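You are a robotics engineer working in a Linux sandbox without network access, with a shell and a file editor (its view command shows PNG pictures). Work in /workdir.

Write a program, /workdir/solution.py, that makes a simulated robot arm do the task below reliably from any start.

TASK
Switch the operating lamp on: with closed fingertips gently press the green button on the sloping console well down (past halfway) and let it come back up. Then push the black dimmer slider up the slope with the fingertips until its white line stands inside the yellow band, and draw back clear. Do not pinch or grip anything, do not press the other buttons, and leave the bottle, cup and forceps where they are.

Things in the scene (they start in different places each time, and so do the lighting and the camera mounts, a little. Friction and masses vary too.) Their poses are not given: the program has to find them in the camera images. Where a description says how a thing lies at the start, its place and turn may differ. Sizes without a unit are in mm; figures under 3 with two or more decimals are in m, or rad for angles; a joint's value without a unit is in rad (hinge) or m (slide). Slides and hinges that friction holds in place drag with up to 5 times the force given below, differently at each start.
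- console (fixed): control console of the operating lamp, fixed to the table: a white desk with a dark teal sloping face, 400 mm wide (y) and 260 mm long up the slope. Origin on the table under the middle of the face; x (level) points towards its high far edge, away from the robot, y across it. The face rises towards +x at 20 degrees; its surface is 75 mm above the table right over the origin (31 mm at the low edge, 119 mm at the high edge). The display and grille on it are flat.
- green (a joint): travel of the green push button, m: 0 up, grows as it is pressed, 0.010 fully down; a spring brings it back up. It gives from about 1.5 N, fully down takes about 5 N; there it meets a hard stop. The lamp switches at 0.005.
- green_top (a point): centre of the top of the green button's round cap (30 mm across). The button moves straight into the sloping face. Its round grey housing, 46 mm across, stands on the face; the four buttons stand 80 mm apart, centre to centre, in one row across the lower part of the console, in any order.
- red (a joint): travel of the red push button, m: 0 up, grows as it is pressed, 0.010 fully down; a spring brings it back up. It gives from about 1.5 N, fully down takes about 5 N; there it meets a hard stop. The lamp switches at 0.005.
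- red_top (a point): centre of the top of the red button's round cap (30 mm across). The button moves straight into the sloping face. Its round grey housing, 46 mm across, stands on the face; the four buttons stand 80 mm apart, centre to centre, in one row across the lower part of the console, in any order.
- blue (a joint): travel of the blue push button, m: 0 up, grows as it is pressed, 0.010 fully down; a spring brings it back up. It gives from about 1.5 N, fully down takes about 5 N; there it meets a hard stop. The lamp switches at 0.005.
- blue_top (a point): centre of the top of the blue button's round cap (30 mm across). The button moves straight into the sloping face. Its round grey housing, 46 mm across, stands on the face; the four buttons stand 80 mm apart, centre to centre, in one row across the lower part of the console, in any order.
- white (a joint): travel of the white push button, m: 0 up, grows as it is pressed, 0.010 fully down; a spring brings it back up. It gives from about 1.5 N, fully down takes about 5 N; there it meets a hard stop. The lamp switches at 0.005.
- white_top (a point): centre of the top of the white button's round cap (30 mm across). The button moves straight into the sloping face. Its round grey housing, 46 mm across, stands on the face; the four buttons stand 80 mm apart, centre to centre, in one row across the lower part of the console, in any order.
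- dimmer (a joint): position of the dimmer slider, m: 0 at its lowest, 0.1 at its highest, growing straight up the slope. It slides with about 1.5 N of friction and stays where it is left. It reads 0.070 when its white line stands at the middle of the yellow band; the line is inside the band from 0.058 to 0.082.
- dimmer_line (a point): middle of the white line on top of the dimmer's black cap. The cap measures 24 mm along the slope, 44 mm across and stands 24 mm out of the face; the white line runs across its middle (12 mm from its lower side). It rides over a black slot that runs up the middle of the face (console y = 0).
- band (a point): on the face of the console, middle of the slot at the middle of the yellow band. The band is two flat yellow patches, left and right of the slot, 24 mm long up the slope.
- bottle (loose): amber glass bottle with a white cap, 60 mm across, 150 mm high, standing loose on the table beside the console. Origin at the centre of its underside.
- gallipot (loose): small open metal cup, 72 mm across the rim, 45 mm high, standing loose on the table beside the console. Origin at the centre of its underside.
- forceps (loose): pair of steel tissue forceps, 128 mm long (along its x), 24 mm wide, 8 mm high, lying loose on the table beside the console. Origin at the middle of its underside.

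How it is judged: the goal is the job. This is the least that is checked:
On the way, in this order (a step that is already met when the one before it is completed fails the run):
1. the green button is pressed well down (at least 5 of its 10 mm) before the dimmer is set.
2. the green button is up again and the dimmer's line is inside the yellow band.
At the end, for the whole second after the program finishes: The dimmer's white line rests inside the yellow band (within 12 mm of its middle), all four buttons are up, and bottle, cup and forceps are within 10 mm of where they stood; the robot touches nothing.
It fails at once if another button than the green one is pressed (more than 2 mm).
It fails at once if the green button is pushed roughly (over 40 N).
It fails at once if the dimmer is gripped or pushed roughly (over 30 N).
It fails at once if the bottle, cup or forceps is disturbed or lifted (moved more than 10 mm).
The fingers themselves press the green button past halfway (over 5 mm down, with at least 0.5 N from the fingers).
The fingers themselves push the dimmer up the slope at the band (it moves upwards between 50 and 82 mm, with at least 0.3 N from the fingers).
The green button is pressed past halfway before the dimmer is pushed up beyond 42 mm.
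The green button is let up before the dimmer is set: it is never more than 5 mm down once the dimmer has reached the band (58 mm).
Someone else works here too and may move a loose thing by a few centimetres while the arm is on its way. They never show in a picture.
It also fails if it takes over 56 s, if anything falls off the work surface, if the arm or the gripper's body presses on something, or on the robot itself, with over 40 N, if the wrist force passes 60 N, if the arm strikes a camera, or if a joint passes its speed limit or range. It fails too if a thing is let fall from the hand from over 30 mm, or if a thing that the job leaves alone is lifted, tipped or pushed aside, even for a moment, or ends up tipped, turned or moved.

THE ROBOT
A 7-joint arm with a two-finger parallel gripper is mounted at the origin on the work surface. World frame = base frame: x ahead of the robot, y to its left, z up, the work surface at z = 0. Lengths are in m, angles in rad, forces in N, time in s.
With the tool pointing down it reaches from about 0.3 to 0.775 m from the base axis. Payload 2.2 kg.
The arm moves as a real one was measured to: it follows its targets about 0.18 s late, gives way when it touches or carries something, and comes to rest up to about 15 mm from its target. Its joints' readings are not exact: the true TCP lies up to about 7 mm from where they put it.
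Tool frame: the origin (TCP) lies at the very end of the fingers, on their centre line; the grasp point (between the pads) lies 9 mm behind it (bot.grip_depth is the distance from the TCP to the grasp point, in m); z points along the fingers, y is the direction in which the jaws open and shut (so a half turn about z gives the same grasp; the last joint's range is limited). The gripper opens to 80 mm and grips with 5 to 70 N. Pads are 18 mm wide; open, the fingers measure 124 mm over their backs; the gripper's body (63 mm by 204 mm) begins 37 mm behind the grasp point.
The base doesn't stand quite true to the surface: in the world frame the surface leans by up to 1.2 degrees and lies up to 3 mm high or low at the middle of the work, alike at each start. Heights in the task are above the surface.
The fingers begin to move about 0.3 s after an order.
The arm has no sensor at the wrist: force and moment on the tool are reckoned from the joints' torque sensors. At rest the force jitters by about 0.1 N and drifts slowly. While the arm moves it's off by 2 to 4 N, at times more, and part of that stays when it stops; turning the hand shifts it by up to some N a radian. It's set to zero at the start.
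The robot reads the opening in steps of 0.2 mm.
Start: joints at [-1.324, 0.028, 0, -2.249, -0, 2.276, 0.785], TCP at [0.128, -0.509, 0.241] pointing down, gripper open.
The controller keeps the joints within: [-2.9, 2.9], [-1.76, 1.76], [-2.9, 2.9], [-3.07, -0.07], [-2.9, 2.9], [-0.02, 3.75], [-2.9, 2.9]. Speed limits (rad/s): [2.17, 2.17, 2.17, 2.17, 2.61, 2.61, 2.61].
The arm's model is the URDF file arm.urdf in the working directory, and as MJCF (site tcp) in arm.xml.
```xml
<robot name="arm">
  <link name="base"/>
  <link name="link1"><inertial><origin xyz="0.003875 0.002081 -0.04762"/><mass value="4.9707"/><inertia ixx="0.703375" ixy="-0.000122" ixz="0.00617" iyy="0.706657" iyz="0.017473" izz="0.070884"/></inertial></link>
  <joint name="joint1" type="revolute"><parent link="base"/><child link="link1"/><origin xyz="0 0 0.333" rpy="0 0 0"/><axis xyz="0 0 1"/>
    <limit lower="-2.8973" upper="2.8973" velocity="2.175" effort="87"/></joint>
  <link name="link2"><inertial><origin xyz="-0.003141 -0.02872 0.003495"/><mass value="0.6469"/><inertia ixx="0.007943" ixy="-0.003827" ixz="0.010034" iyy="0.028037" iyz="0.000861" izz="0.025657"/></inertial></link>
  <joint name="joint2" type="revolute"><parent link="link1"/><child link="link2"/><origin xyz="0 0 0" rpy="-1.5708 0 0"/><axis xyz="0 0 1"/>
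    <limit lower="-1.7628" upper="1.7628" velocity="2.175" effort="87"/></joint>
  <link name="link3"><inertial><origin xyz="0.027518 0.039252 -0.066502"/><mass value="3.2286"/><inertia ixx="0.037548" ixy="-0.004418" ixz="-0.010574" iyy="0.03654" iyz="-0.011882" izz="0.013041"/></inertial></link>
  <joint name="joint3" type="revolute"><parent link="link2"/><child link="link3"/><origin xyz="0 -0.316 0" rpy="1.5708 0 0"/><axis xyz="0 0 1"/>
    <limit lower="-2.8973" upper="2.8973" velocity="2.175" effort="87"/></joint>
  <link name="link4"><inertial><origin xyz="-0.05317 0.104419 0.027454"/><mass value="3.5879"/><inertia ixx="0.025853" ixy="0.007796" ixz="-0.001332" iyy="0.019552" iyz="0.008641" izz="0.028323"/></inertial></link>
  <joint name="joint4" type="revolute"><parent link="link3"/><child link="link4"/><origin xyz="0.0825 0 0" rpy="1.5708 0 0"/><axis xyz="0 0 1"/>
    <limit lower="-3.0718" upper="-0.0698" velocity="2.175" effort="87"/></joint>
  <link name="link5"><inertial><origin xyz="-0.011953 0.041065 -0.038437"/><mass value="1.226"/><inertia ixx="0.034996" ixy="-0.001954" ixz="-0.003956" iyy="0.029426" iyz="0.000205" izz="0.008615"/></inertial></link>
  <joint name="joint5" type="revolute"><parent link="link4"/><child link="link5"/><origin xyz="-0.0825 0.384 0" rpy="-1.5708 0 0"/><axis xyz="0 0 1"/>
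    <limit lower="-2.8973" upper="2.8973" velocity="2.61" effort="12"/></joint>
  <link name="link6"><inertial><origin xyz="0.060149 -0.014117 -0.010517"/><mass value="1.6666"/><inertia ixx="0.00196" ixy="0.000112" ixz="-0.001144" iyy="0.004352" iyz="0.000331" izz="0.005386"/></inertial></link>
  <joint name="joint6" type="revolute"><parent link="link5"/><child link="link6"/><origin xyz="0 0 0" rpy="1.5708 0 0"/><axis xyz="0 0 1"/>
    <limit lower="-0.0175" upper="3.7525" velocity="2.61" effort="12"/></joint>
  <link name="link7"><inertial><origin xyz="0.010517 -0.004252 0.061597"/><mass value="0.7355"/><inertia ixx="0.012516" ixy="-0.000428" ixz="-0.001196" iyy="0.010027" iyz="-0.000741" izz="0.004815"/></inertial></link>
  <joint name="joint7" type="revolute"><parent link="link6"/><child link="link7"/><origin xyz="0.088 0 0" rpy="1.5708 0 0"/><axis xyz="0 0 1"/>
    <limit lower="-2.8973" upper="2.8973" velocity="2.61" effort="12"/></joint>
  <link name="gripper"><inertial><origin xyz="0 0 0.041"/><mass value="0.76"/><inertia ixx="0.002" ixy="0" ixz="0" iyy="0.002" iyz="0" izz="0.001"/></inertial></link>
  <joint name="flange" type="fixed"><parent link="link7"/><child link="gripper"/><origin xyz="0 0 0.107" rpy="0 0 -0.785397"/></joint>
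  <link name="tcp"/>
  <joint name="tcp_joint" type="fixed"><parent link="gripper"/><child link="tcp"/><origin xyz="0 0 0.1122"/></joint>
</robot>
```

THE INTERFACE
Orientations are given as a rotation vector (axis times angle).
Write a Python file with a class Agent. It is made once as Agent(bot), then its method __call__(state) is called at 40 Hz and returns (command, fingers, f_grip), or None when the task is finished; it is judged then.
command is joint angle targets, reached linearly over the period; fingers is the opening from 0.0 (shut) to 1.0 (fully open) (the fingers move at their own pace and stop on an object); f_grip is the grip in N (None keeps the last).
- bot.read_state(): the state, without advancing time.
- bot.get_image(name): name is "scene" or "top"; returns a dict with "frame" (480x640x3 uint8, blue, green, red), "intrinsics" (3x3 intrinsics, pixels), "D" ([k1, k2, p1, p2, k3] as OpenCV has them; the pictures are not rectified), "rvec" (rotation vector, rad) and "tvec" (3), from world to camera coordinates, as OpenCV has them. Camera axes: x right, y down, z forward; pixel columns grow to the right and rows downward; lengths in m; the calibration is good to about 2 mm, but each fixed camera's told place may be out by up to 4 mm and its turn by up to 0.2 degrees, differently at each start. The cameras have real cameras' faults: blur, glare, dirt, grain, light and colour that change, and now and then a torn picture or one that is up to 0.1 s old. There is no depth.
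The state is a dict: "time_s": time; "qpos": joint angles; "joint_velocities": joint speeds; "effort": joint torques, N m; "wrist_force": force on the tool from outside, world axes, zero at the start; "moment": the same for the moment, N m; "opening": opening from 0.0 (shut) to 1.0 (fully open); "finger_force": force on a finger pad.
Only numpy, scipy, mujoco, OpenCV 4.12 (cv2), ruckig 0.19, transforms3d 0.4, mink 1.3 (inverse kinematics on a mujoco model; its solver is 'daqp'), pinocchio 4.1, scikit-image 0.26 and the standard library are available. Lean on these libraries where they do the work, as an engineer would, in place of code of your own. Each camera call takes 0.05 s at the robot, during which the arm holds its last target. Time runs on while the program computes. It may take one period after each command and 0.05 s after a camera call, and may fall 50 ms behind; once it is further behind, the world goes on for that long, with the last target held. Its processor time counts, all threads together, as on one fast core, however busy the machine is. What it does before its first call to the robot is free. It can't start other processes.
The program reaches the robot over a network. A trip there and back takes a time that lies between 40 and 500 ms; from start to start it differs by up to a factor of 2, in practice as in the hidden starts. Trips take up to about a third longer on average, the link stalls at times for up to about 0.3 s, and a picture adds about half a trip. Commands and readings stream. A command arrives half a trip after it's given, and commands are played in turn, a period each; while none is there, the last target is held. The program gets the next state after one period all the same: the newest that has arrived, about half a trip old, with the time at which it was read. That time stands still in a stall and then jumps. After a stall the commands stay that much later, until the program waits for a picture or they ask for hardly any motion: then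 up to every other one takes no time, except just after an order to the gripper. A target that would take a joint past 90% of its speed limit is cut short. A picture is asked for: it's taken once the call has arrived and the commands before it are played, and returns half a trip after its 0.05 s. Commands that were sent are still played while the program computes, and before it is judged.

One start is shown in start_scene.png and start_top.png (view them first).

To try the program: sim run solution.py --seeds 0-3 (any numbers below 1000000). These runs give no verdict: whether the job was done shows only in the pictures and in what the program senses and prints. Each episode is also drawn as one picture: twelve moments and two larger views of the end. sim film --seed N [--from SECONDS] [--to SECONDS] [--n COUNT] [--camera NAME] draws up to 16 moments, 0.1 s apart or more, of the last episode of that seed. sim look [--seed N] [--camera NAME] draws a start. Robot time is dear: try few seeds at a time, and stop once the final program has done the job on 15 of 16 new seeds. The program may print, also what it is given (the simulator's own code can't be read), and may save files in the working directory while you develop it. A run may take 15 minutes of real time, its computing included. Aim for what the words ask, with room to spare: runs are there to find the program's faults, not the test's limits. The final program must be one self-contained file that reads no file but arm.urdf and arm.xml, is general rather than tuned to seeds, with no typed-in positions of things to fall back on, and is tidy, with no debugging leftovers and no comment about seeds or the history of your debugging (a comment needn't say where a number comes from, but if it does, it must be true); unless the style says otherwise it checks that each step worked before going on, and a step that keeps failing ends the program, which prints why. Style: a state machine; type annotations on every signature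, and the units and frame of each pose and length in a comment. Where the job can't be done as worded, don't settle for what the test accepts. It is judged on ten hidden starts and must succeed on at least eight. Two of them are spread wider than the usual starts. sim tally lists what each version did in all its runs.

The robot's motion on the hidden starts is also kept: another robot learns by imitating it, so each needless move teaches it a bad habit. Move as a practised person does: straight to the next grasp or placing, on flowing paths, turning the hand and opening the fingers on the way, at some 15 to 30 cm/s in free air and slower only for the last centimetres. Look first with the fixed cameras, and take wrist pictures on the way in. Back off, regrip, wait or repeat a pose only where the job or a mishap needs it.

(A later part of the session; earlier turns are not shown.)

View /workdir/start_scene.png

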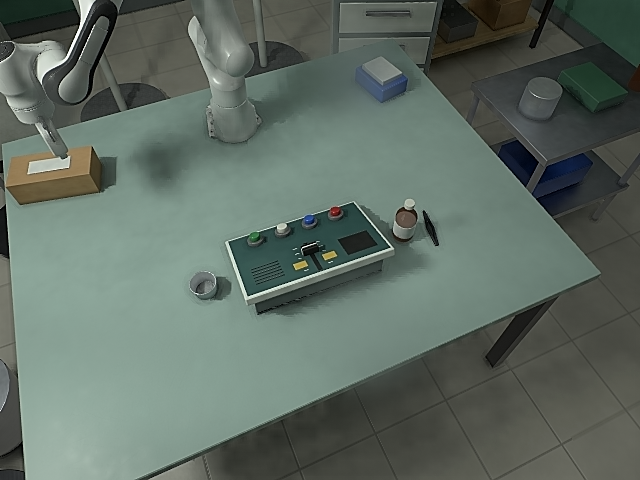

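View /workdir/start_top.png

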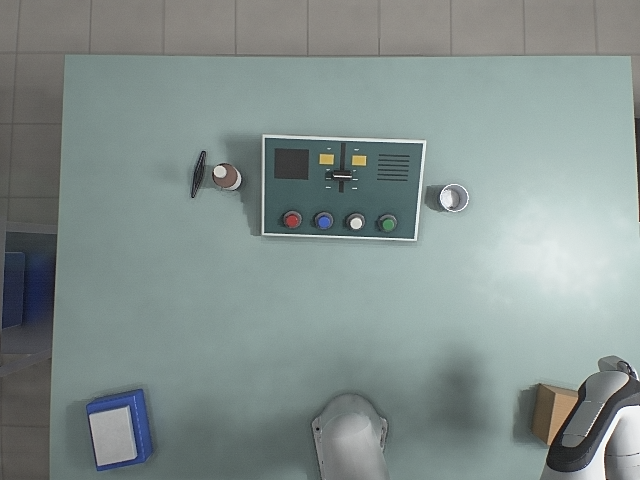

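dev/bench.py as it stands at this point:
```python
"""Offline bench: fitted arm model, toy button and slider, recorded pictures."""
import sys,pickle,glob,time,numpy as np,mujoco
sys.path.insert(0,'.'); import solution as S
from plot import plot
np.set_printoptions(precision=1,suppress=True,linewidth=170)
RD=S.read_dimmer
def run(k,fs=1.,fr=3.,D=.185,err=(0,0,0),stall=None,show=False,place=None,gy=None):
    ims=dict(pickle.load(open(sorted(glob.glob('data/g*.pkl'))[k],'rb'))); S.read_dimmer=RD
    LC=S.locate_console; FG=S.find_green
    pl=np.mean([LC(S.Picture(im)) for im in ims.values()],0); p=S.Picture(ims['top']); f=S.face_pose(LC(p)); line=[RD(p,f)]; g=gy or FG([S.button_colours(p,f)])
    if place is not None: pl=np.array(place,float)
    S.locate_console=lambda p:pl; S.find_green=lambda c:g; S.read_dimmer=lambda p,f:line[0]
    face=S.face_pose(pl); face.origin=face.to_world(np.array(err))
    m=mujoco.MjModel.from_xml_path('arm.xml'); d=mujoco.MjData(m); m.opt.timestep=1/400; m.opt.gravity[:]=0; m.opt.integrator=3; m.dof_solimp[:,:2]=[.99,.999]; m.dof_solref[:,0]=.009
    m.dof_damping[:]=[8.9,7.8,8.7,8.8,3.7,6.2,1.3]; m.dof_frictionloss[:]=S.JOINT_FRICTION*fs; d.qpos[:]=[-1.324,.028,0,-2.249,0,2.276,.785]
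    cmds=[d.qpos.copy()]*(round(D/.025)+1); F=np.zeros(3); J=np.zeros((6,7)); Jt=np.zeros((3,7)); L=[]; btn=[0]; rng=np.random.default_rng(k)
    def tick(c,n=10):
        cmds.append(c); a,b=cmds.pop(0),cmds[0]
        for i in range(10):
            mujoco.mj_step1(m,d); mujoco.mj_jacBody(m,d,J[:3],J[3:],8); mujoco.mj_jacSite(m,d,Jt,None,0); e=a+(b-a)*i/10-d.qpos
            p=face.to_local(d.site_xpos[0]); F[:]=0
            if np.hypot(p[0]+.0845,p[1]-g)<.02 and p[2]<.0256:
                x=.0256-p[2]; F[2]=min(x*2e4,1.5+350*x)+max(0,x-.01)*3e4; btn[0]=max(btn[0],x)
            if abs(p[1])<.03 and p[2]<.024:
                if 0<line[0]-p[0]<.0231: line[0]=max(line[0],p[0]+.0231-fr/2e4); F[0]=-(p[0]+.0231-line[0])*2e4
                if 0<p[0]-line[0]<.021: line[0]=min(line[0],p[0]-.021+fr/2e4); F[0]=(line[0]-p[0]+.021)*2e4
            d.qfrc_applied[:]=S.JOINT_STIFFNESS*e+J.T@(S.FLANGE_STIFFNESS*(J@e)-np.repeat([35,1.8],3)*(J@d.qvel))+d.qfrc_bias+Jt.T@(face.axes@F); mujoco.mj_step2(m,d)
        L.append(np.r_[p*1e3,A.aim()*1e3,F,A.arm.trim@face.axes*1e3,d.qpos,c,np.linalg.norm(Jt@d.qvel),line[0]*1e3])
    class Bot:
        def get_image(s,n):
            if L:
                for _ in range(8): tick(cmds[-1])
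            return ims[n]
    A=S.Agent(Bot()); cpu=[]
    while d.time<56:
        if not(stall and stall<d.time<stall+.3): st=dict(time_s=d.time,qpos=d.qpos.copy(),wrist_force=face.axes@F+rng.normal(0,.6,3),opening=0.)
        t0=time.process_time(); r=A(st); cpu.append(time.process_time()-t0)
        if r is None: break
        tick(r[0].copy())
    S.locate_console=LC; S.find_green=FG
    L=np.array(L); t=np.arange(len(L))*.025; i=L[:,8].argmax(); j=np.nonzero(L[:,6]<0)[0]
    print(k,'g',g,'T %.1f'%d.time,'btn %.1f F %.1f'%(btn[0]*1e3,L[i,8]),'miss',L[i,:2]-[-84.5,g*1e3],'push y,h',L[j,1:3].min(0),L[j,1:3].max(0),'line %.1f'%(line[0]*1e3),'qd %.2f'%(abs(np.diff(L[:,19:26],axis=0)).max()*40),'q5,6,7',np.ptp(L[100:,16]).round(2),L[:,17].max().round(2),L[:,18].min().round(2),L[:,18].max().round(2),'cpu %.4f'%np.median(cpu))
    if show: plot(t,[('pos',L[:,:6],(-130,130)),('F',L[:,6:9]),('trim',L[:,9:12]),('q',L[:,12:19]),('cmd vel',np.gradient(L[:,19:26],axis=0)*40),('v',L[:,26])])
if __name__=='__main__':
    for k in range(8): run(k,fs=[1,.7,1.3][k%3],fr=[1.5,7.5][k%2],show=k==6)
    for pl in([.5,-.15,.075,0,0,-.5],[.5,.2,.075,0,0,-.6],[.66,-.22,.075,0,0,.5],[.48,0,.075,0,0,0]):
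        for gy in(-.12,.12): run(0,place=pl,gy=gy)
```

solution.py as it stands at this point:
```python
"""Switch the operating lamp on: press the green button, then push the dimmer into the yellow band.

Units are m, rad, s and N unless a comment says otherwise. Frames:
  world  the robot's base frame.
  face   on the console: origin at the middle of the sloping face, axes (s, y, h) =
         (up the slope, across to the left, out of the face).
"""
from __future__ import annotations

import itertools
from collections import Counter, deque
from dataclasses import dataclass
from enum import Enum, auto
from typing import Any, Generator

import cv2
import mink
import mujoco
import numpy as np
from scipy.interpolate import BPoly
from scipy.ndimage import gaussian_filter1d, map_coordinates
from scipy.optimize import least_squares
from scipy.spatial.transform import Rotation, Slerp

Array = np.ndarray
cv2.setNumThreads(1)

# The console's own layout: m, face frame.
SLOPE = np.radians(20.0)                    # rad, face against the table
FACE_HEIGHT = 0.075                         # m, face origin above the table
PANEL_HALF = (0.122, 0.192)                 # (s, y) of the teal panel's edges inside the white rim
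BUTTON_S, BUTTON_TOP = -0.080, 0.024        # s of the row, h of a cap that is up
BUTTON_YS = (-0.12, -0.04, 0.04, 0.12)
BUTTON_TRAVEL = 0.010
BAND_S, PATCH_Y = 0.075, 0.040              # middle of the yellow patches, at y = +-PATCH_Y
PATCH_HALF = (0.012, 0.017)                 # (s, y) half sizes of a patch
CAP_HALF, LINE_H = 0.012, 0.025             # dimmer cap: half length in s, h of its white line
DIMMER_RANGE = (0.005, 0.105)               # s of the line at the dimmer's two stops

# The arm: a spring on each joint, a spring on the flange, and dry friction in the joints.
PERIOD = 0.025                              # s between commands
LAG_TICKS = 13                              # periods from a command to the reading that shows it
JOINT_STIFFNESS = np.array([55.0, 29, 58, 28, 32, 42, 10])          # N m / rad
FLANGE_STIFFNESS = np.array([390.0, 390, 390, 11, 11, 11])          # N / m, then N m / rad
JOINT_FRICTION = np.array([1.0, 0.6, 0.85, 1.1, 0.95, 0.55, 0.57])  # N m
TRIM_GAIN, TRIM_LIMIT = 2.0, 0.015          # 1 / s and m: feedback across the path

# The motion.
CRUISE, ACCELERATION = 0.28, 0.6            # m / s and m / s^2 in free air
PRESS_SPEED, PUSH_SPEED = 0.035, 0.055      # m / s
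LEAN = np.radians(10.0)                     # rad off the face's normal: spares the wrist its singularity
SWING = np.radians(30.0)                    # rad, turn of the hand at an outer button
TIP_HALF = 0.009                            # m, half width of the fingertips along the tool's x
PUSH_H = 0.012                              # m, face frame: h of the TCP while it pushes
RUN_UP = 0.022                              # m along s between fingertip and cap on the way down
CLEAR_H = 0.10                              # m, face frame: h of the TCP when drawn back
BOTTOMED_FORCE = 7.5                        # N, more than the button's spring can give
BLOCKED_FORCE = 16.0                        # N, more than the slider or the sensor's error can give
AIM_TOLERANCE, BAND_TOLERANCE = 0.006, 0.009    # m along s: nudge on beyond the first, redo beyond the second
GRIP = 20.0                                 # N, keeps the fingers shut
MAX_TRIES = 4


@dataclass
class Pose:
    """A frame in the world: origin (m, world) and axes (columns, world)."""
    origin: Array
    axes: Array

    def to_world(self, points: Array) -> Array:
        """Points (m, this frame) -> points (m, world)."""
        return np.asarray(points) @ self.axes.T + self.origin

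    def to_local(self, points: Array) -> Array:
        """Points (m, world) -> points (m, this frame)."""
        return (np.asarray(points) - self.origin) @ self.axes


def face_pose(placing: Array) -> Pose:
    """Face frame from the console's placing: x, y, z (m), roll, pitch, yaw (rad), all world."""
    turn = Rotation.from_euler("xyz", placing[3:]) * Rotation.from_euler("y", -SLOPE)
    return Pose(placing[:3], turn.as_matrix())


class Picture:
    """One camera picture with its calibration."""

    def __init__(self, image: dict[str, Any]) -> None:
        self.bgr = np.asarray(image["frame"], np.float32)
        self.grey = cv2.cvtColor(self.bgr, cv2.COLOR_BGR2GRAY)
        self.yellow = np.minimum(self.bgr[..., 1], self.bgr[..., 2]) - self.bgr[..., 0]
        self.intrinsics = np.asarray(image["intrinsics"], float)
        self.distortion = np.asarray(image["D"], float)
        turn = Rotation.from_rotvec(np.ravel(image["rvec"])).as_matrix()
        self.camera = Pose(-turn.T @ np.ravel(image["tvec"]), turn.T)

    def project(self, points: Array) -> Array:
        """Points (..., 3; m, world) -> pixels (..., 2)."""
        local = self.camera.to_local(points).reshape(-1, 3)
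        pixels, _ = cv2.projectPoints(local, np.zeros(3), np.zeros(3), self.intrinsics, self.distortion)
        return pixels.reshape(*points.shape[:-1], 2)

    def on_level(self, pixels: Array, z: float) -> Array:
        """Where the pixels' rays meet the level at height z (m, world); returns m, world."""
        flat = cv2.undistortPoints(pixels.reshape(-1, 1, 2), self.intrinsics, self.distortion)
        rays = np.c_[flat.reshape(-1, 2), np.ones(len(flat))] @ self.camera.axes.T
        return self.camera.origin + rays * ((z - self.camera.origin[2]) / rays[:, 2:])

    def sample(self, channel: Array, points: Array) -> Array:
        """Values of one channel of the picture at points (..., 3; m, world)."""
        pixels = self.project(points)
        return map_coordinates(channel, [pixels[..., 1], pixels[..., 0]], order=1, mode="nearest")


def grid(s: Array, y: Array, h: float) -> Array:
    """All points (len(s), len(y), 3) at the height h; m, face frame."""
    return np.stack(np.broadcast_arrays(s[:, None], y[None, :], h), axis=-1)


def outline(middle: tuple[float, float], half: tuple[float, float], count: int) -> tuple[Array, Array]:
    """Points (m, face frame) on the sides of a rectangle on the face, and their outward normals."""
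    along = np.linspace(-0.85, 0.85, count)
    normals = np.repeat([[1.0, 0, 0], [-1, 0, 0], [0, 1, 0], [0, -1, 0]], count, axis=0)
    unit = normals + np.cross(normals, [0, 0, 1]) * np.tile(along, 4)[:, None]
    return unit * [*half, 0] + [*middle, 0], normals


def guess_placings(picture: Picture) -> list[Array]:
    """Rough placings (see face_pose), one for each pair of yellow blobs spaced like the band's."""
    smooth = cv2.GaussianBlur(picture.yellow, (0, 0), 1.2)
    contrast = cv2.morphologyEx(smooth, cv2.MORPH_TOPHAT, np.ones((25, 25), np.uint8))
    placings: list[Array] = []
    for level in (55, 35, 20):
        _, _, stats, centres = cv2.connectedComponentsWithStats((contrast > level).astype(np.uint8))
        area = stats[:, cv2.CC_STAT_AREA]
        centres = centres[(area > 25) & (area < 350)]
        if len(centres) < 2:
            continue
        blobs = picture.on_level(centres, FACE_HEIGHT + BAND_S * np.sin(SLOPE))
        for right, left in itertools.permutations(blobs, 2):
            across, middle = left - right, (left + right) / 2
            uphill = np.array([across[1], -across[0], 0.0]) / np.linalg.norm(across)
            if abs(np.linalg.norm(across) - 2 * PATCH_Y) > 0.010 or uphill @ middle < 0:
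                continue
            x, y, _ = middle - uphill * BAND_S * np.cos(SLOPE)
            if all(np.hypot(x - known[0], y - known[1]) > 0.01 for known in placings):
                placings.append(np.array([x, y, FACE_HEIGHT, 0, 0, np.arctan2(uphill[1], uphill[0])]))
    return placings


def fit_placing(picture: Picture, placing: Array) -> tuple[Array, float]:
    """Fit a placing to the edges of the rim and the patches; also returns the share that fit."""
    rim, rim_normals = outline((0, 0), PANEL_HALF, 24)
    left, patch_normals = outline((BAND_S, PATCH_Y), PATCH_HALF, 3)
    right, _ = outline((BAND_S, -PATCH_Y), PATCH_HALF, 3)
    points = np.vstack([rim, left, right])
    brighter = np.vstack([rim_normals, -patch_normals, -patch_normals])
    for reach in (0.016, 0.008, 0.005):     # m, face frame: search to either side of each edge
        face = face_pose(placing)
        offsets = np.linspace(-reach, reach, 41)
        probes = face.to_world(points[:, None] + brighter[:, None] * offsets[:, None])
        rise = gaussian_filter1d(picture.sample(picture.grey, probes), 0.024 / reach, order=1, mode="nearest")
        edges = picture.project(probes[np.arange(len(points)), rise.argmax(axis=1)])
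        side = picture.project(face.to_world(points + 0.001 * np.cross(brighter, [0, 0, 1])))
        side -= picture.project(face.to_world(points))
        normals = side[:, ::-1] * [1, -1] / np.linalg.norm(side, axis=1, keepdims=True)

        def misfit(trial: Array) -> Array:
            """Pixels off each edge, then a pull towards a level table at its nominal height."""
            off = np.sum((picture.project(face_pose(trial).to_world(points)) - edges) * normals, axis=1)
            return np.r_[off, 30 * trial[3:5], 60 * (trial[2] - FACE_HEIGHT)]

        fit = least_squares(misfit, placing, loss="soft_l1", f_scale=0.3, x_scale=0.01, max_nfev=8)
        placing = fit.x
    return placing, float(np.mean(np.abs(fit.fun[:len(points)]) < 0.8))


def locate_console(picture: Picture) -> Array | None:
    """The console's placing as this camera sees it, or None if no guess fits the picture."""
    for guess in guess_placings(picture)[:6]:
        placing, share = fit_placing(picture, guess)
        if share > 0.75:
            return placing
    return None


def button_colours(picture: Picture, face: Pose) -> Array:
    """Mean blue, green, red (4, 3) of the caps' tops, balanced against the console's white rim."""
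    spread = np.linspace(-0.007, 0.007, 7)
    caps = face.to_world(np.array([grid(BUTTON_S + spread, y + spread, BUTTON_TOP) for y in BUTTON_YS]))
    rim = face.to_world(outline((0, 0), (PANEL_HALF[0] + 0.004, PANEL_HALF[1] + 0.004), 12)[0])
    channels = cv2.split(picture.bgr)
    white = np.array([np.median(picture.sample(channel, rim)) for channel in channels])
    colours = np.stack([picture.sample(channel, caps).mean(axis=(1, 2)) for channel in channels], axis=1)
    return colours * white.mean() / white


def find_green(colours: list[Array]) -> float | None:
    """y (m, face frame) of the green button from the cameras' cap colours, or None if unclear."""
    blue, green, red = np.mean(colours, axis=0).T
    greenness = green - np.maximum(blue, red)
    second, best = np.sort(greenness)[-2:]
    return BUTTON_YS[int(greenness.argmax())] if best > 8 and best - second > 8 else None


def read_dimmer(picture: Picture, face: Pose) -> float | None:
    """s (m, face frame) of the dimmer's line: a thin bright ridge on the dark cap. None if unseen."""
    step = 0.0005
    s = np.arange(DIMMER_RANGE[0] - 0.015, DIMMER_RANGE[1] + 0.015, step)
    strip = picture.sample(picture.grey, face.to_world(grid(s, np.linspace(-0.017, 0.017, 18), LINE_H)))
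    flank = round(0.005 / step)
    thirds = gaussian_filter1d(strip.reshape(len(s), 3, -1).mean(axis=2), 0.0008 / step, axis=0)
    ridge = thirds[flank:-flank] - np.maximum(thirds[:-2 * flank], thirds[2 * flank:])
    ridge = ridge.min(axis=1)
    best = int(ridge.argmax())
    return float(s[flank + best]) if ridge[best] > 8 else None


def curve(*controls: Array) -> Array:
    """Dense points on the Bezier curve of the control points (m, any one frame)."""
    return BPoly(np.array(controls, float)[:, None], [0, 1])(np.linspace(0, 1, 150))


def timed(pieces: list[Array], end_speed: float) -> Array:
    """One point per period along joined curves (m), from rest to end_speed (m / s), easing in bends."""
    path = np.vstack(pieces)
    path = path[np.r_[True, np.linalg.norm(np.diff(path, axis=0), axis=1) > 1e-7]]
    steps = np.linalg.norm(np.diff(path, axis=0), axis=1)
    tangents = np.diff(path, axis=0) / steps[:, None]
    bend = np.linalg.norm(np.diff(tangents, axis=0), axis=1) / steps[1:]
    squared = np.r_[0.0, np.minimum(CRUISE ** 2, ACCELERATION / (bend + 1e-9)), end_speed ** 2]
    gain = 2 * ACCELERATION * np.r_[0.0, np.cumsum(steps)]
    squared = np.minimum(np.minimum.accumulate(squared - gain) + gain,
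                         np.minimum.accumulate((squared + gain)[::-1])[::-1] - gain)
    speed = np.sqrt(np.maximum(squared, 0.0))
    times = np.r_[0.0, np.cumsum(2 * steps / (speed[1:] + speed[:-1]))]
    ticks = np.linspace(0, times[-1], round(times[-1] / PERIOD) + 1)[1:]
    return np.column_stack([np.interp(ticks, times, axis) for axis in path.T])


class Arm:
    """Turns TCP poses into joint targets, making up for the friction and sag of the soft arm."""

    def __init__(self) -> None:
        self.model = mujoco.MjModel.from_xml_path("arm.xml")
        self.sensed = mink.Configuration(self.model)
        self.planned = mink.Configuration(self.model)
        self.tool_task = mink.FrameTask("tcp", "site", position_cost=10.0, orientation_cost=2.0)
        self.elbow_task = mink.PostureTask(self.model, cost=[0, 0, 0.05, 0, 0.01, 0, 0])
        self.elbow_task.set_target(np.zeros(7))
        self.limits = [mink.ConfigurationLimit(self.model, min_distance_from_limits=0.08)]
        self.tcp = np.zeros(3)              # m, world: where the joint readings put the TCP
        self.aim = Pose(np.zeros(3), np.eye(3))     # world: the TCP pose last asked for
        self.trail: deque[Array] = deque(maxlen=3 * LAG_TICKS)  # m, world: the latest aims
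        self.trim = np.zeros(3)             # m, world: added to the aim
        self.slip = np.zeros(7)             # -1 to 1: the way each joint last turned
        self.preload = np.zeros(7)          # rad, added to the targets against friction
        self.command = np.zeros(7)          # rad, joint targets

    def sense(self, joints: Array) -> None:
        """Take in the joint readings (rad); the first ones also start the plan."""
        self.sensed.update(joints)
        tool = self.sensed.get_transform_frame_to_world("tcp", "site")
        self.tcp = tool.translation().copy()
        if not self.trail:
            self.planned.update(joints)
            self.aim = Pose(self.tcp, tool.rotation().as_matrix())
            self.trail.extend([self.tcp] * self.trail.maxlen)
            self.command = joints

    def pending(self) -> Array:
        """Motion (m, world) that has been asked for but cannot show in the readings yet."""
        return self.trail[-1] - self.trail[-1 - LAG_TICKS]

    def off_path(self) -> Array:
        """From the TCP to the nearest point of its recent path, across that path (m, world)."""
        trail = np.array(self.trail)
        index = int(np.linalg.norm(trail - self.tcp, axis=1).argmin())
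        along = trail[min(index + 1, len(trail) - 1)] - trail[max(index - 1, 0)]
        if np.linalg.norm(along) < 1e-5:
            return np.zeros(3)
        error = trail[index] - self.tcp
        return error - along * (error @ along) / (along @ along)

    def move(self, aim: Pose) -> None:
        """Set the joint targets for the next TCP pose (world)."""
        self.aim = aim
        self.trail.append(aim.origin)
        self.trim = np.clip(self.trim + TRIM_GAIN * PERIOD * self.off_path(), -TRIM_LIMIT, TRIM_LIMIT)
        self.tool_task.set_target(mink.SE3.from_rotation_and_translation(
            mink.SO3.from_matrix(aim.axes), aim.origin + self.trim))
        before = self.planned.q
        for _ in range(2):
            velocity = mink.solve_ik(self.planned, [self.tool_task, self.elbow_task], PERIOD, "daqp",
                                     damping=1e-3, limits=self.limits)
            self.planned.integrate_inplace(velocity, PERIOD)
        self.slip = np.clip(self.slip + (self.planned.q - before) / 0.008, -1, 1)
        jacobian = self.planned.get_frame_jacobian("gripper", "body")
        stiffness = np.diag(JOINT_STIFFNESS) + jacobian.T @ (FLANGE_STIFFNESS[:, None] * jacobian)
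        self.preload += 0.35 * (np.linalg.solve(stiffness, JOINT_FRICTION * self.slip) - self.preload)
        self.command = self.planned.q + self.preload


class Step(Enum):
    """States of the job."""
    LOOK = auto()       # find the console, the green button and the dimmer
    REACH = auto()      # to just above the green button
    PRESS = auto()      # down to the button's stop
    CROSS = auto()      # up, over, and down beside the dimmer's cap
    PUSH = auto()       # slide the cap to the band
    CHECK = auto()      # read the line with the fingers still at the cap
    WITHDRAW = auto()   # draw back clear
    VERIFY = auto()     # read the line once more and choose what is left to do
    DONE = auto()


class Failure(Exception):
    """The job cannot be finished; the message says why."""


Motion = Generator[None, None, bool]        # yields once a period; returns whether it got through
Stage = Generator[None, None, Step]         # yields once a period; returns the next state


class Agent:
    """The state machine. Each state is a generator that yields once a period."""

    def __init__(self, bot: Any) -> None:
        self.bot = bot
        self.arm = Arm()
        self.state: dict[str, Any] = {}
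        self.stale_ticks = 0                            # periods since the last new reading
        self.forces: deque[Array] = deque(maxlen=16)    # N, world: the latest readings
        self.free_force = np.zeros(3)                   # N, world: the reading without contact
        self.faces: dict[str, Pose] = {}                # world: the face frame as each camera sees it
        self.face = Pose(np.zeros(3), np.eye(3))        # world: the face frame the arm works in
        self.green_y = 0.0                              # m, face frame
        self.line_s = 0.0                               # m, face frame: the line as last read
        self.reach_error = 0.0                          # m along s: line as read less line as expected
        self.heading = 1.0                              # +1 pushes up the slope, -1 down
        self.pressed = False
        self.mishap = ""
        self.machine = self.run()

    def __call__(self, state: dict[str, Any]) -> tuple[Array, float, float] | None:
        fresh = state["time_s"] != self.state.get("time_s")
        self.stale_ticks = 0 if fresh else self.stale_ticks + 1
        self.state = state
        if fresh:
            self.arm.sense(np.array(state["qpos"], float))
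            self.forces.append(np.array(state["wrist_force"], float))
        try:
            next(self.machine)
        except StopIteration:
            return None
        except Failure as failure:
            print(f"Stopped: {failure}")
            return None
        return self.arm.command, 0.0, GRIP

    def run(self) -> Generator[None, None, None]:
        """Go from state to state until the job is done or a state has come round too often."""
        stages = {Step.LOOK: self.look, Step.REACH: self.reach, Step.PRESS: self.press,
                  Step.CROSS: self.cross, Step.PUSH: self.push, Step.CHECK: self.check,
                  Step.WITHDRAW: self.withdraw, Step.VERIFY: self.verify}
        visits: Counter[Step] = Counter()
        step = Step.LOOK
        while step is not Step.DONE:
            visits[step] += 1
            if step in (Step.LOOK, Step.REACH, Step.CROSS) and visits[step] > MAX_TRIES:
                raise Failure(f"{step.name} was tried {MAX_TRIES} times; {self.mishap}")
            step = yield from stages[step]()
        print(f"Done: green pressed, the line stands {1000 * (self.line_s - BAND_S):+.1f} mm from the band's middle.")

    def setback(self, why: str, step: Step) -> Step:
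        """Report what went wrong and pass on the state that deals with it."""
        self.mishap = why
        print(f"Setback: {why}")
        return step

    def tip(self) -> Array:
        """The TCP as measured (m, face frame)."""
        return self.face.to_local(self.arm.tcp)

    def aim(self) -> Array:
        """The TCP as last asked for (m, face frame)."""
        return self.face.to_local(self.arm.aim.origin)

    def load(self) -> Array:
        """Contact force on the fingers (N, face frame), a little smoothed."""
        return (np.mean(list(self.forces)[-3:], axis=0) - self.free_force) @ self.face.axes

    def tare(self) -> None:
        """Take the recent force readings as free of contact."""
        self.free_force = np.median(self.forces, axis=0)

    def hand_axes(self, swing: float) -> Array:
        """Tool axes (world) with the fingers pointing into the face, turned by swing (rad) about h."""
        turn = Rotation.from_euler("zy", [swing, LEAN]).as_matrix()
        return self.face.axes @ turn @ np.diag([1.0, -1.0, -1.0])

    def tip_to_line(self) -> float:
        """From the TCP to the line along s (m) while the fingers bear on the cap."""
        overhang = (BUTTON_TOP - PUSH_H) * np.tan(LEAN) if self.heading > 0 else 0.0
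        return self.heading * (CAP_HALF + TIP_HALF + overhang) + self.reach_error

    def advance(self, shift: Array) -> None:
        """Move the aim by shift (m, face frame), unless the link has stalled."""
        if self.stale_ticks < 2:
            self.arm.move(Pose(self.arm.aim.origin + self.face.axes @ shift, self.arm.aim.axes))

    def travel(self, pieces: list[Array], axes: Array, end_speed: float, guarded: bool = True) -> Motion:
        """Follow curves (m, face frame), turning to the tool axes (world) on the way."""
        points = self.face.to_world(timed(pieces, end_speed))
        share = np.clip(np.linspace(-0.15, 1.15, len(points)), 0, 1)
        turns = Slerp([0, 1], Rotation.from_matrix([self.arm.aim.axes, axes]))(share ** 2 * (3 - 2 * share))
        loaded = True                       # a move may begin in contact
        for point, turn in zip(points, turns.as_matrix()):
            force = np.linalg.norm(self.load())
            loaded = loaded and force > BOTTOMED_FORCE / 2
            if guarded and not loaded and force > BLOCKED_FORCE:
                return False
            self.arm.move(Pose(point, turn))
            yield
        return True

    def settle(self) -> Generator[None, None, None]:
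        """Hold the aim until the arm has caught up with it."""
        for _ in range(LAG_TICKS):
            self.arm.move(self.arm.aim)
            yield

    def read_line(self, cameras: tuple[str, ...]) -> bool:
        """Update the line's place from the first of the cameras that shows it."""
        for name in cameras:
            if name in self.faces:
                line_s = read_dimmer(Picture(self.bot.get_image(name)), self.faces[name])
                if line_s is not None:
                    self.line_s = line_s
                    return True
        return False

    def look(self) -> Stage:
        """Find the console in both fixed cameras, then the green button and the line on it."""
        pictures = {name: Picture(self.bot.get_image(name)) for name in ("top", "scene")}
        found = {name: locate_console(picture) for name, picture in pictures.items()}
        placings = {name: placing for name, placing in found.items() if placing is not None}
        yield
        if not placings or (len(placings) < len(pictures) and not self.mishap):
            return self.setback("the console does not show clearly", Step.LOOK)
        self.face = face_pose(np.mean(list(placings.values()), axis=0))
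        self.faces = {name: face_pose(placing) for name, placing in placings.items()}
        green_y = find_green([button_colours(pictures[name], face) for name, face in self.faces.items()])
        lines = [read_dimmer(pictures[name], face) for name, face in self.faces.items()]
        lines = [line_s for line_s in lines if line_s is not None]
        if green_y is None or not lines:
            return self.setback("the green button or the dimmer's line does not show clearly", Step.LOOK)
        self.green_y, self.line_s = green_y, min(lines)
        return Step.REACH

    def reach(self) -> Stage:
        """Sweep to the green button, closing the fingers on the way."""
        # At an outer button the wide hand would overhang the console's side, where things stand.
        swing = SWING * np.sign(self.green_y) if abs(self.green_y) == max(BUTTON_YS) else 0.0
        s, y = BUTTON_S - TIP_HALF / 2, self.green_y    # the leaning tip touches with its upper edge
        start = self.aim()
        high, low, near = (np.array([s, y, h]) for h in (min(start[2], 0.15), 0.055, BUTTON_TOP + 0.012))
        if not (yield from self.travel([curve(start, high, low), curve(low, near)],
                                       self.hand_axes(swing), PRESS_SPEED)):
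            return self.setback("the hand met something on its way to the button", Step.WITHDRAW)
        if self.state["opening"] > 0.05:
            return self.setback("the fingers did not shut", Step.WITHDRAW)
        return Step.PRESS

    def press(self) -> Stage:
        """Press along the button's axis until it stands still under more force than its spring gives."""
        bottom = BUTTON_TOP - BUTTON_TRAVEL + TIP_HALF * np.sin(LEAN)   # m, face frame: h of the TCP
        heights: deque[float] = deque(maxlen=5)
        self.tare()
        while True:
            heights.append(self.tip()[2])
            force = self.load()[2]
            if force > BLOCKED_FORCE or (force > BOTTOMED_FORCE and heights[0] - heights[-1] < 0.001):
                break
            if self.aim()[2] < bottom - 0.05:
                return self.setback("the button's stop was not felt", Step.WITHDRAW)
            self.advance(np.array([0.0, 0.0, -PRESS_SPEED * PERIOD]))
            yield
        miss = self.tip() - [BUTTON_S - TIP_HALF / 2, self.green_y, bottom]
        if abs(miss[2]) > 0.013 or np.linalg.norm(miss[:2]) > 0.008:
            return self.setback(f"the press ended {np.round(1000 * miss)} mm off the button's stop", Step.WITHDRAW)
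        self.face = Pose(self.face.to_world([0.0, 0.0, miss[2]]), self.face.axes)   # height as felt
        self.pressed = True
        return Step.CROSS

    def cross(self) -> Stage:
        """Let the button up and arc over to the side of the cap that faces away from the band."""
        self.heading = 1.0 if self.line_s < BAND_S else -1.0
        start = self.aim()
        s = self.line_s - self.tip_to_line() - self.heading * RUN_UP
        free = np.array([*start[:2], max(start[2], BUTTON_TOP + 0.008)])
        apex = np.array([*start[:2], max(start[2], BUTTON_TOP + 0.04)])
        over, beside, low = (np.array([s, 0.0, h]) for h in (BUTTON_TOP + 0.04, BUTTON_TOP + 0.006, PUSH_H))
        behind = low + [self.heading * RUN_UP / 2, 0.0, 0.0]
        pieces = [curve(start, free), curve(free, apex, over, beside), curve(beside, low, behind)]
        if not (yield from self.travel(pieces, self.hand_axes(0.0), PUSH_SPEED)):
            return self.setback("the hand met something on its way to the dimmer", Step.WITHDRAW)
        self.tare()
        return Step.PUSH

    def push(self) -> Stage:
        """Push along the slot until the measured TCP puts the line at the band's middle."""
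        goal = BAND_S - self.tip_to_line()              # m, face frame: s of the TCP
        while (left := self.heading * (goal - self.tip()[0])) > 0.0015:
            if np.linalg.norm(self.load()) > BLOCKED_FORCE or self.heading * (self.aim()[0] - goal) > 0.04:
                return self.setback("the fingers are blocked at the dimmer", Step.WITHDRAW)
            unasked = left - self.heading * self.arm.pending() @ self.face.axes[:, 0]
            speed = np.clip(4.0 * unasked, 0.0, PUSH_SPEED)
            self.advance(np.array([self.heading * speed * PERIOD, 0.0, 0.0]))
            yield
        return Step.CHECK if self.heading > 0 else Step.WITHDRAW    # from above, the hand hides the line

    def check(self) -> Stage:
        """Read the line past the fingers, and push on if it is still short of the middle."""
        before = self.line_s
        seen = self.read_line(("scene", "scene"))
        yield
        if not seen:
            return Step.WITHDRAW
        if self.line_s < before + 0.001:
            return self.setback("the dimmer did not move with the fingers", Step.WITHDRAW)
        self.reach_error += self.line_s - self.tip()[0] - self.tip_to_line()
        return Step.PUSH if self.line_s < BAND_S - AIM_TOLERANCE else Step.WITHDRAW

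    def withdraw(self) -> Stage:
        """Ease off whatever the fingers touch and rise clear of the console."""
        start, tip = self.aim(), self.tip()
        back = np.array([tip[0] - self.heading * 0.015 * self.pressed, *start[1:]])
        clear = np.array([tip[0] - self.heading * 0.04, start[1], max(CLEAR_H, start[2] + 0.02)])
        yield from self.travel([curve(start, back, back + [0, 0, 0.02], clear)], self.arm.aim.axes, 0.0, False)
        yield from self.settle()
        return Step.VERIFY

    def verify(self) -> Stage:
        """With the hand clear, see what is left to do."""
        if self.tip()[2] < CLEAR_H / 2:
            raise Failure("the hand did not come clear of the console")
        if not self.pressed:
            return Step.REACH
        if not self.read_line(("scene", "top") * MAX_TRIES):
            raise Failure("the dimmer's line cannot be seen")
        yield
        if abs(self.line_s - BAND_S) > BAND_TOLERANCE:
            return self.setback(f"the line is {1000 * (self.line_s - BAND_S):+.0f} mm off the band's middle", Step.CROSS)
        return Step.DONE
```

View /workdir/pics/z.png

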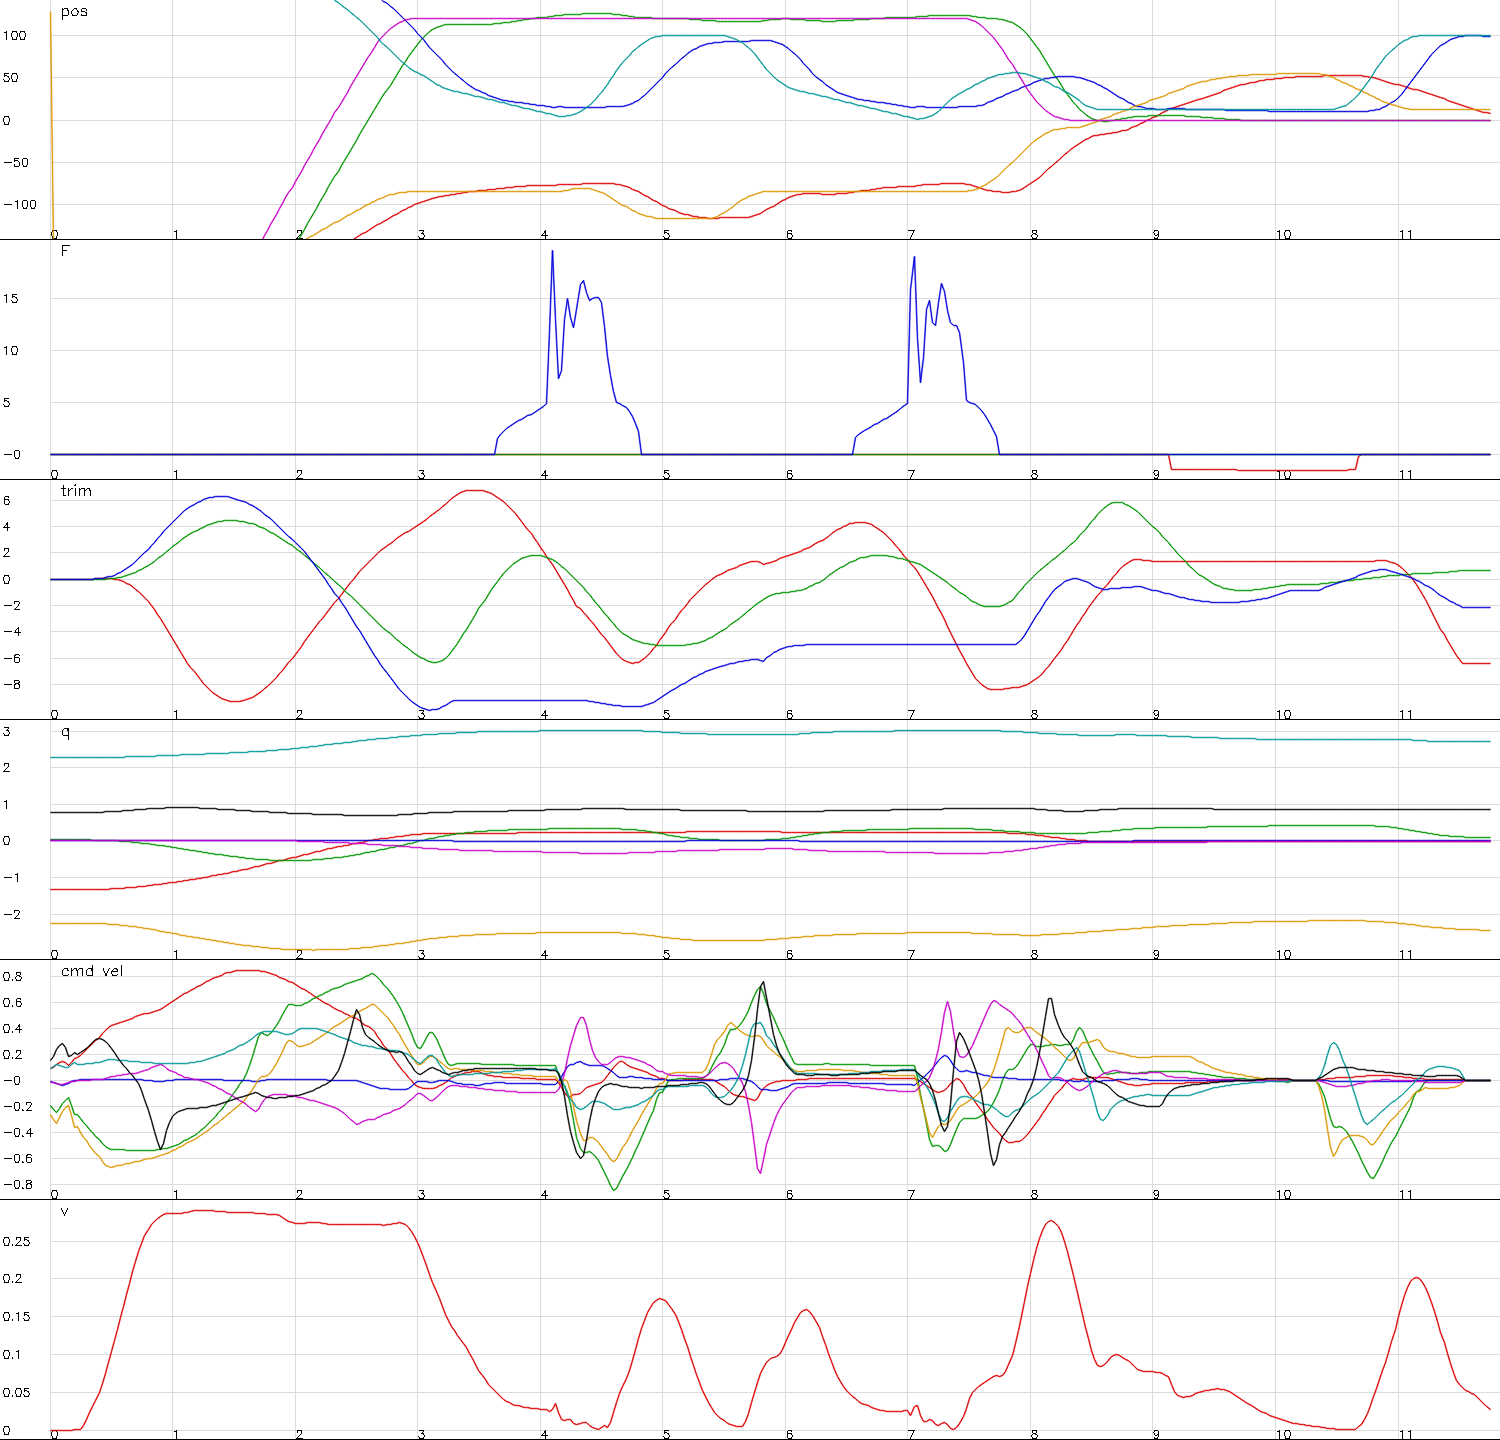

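```bash
cd /workdir; python - <<'E'
s=open('solution.py').read()
def rep(a,b):
    global s
    assert s.count(a)==1,a
    s=s.replace(a,b)
rep('''JOINT_FRICTION =''','''JOINT_DAMPING = np.array([8.9, 7.8, 8.7, 8.8, 3.7, 6.2, 1.3])       # N m s / rad
FLANGE_DAMPING = np.array([35.0, 35, 35, 1.8, 1.8, 1.8])            # N s / m, then N m s / rad
JOINT_FRICTION =''')
rep('LAG_TICKS = 13 ','LAG_TICKS = 9  ')
rep('''TRIM_GAIN, TRIM_LIMIT = 2.0, 0.015          # 1 / s and m: feedback across the path
''','''TRIM_GAIN, TRIM_LIMIT = 1.5, 0.012          # 1 / s and m: feedback across the path
TRIM_SPEED = 0.09                           # m / s: faster than this, the feedback rests
''')
rep('''        self.trim = np.clip(self.trim + TRIM_GAIN * PERIOD * self.off_path(), -TRIM_LIMIT, TRIM_LIMIT)
''','''        if np.linalg.norm(self.pending()) < TRIM_SPEED * LAG_TICKS * PERIOD:
            self.trim = np.clip(self.trim + TRIM_GAIN * PERIOD * self.off_path(), -TRIM_LIMIT, TRIM_LIMIT)
''')
rep('''        self.slip = np.clip(self.slip + (self.planned.q - before) / 0.008, -1, 1)
''','''        speed = (self.planned.q - before) / PERIOD
        self.slip = np.clip(self.slip + speed * PERIOD / 0.008, -1, 1)
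''')
rep('''        self.preload += 0.35 * (np.linalg.solve(stiffness, JOINT_FRICTION * self.slip) - self.preload)
''','''        damping = np.diag(JOINT_DAMPING) + jacobian.T @ (FLANGE_DAMPING[:, None] * jacobian)
        drag = JOINT_FRICTION * self.slip + damping @ speed
        self.preload += 0.35 * (np.linalg.solve(stiffness, drag) - self.preload)
''')
rep('''        if not (yield from self.travel([curve(start, high, low), curve(low, near)],''','''        ends = self.face.to_world([start, high])
        wide = ends.mean(axis=0)            # m, world: bows the sweep outwards, which spares the elbow
        wide[:2] *= np.linalg.norm(ends[:, :2], axis=1).mean() / np.linalg.norm(wide[:2])
        if not (yield from self.travel([curve(start, self.face.to_local(wide), high, low), curve(low, near)],''')
rep('0.28, 0.6 ','0.28, 0.5 ')
rep('0.035, 0.055 ','0.03, 0.055  ')
rep('np.linalg.norm(miss[:2]) > 0.008','np.linalg.norm(miss[:2]) > 0.012')
rep('''            speed = np.clip(4.0 * unasked, 0.0, PUSH_SPEED)
''','''            speed = min(PUSH_SPEED, np.sqrt(0.15 * max(unasked, 0.0)))
''')
open('solution.py','w').write(s)
s=open('dev/bench.py').read()
rep('''btn[0]=max(btn[0],x)''','''btn[0]=max(btn[0],x); v=(Jt@d.qvel@face.axes)[:2]; F[:2]=-.7*F[2]*v/(np.linalg.norm(v)+.006)''')
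rep('j=np.nonzero(L[:,6]<0)[0]','j=np.nonzero((L[:,6]<0)&(L[:,8]==0))[0]')
rep("np.ptp(L[100:,16]).round(2),","L[:,15].min().round(2),np.ptp(L[100:,16]).round(2),")
open('dev/bench.py','w').write(s)
E
OMP_NUM_THREADS=1 python dev/bench.py
```

View /workdir/pics/z.png

```text
Done: green pressed, the line stands -0.8 mm from the band's middle.
0 g -0.12 T 9.0 btn 10.5 F 19.2 miss [ 2.3 -2.9] push y,h [-7.7  4.5] [ 0.4 15.6] line 74.2 qd 1.18 q5,6,7 -2.78 0.16 3.08 0.78 1.54 cpu 0.0003
Done: green pressed, the line stands -1.3 mm from the band's middle.
1 g 0.04 T 9.4 btn 10.4 F 18.4 miss [ 2.6 -3.7] push y,h [0.3 6.3] [ 2.5 12.5] line 73.7 qd 1.01 q5,6,7 -2.67 0.14 2.97 0.78 1.08 cpu 0.0003
Done: green pressed, the line stands -0.6 mm from the band's middle.
2 g -0.04 T 8.8 btn 10.5 F 18.5 miss [ 1.8 -2.1] push y,h [-3.2  8.1] [ 1.4 15.6] line 74.4 qd 1.09 q5,6,7 -2.71 0.1 3.01 0.78 1.03 cpu 0.0003
Done: green pressed, the line stands -1.2 mm from the band's middle.
3 g 0.04 T 9.1 btn 10.4 F 18.3 miss [ 2.3 -2.8] push y,h [-0.5  7.2] [ 2.5 12.6] line 73.8 qd 1.01 q5,6,7 -2.63 0.1 2.96 0.78 1.06 cpu 0.0003
Done: green pressed, the line stands -0.9 mm from the band's middle.
4 g -0.04 T 8.8 btn 10.5 F 19.9 miss [ 2.4 -4.1] push y,h [-3.5  5.2] [ 0.1 15.3] line 74.1 qd 1.02 q5,6,7 -2.87 0.13 3.12 0.72 1.0 cpu 0.0003
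Done: green pressed, the line stands -1.4 mm from the band's middle.
5 g -0.04 T 9.3 btn 10.4 F 17.8 miss [ 2.5 -1.5] push y,h [-2.8  7.8] [ 0.6 13.2] line 73.6 qd 1.13 q5,6,7 -2.62 0.17 2.92 0.78 1.48 cpu 0.0003
Done: green pressed, the line stands -0.5 mm from the band's middle.
6 g 0.12 T 9.3 btn 10.5 F 19.1 miss [ 2.6 -2.6] push y,h [0.5 5.5] [ 5.7 15.2] line 74.5 qd 0.98 q5,6,7 -2.81 0.32 3.02 0.65 0.96 cpu 0.0003
Done: green pressed, the line stands -1.3 mm from the band's middle.
7 g -0.12 T 9.3 btn 10.5 F 19.7 miss [ 2.4 -4.1] push y,h [-8.2  3.8] [ 1.4 12.9] line 73.7 qd 1.16 q5,6,7 -2.85 0.22 3.1 0.78 1.5 cpu 0.0003
Done: green pressed, the line stands -0.9 mm from the band's middle.
0 g -0.12 T 8.3 btn 10.5 F 21.1 miss [ 3.3 -2.4] push y,h [-7.9  4.9] [ 0.8 14.9] line 74.1 qd 1.02 q5,6,7 -2.86 0.27 3.15 0.78 1.27 cpu 0.0003
Done: green pressed, the line stands -0.9 mm from the band's middle.
0 g 0.12 T 9.2 btn 10.5 F 18.2 miss [ 3.  -1.4] push y,h [0.6 4.6] [ 4.2 15.3] line 74.1 qd 1.03 q5,6,7 -2.75 0.39 2.99 0.78 1.17 cpu 0.0003
Done: green pressed, the line stands -0.7 mm from the band's middle.
0 g -0.12 T 9.5 btn 10.5 F 20.5 miss [1.  1.1] push y,h [-4.7  3.3] [-0.1 14.5] line 74.3 qd 7.92 q5,6,7 -3.01 0.4 3.03 0.78 2.85 cpu 0.0003
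Done: green pressed, the line stands +0.1 mm from the band's middle.
0 g 0.12 T 10.7 btn 10.3 F 13.3 miss [2.7 0.4] push y,h [-1.   5.4] [ 5.9 14.8] line 75.1 qd 0.93 q5,6,7 -2.7 0.27 2.77 0.78 2.19 cpu 0.0003
Done: green pressed, the line stands -1.0 mm from the band's middle.
0 g -0.12 T 8.9 btn 10.3 F 14.4 miss [-0.4 -1.9] push y,h [-7.1  7.4] [ 0.2 13.2] line 74.0 qd 1.00 q5,6,7 -2.25 0.06 2.56 -0.28 0.89 cpu 0.0003
Done: green pressed, the line stands -1.0 mm from the band's middle.
0 g 0.12 T 8.8 btn 10.4 F 15.8 miss [ 0.1 -2.6] push y,h [-0.3  5.5] [ 6.1 15.7] line 74.0 qd 1.53 q5,6,7 -2.48 0.21 2.83 -0.88 0.86 cpu 0.0003
Done: green pressed, the line stands -0.8 mm from the band's middle.
0 g -0.12 T 8.6 btn 10.5 F 20.7 miss [ 2.5 -1.8] push y,h [-5.4  4.4] [ 1.  14.9] line 74.2 qd 1.77 q5,6,7 -2.89 0.79 3.12 0.38 0.89 cpu 0.0003
Done: green pressed, the line stands -0.8 mm from the band's middle.
0 g 0.12 T 9.4 btn 10.5 F 21.0 miss [ 2.7 -2.6] push y,h [0.3 4.6] [ 5.  14.9] line 74.2 qd 1.74 q5,6,7 -3.0 0.79 3.12 0.58 1.19 cpu 0.0003
```

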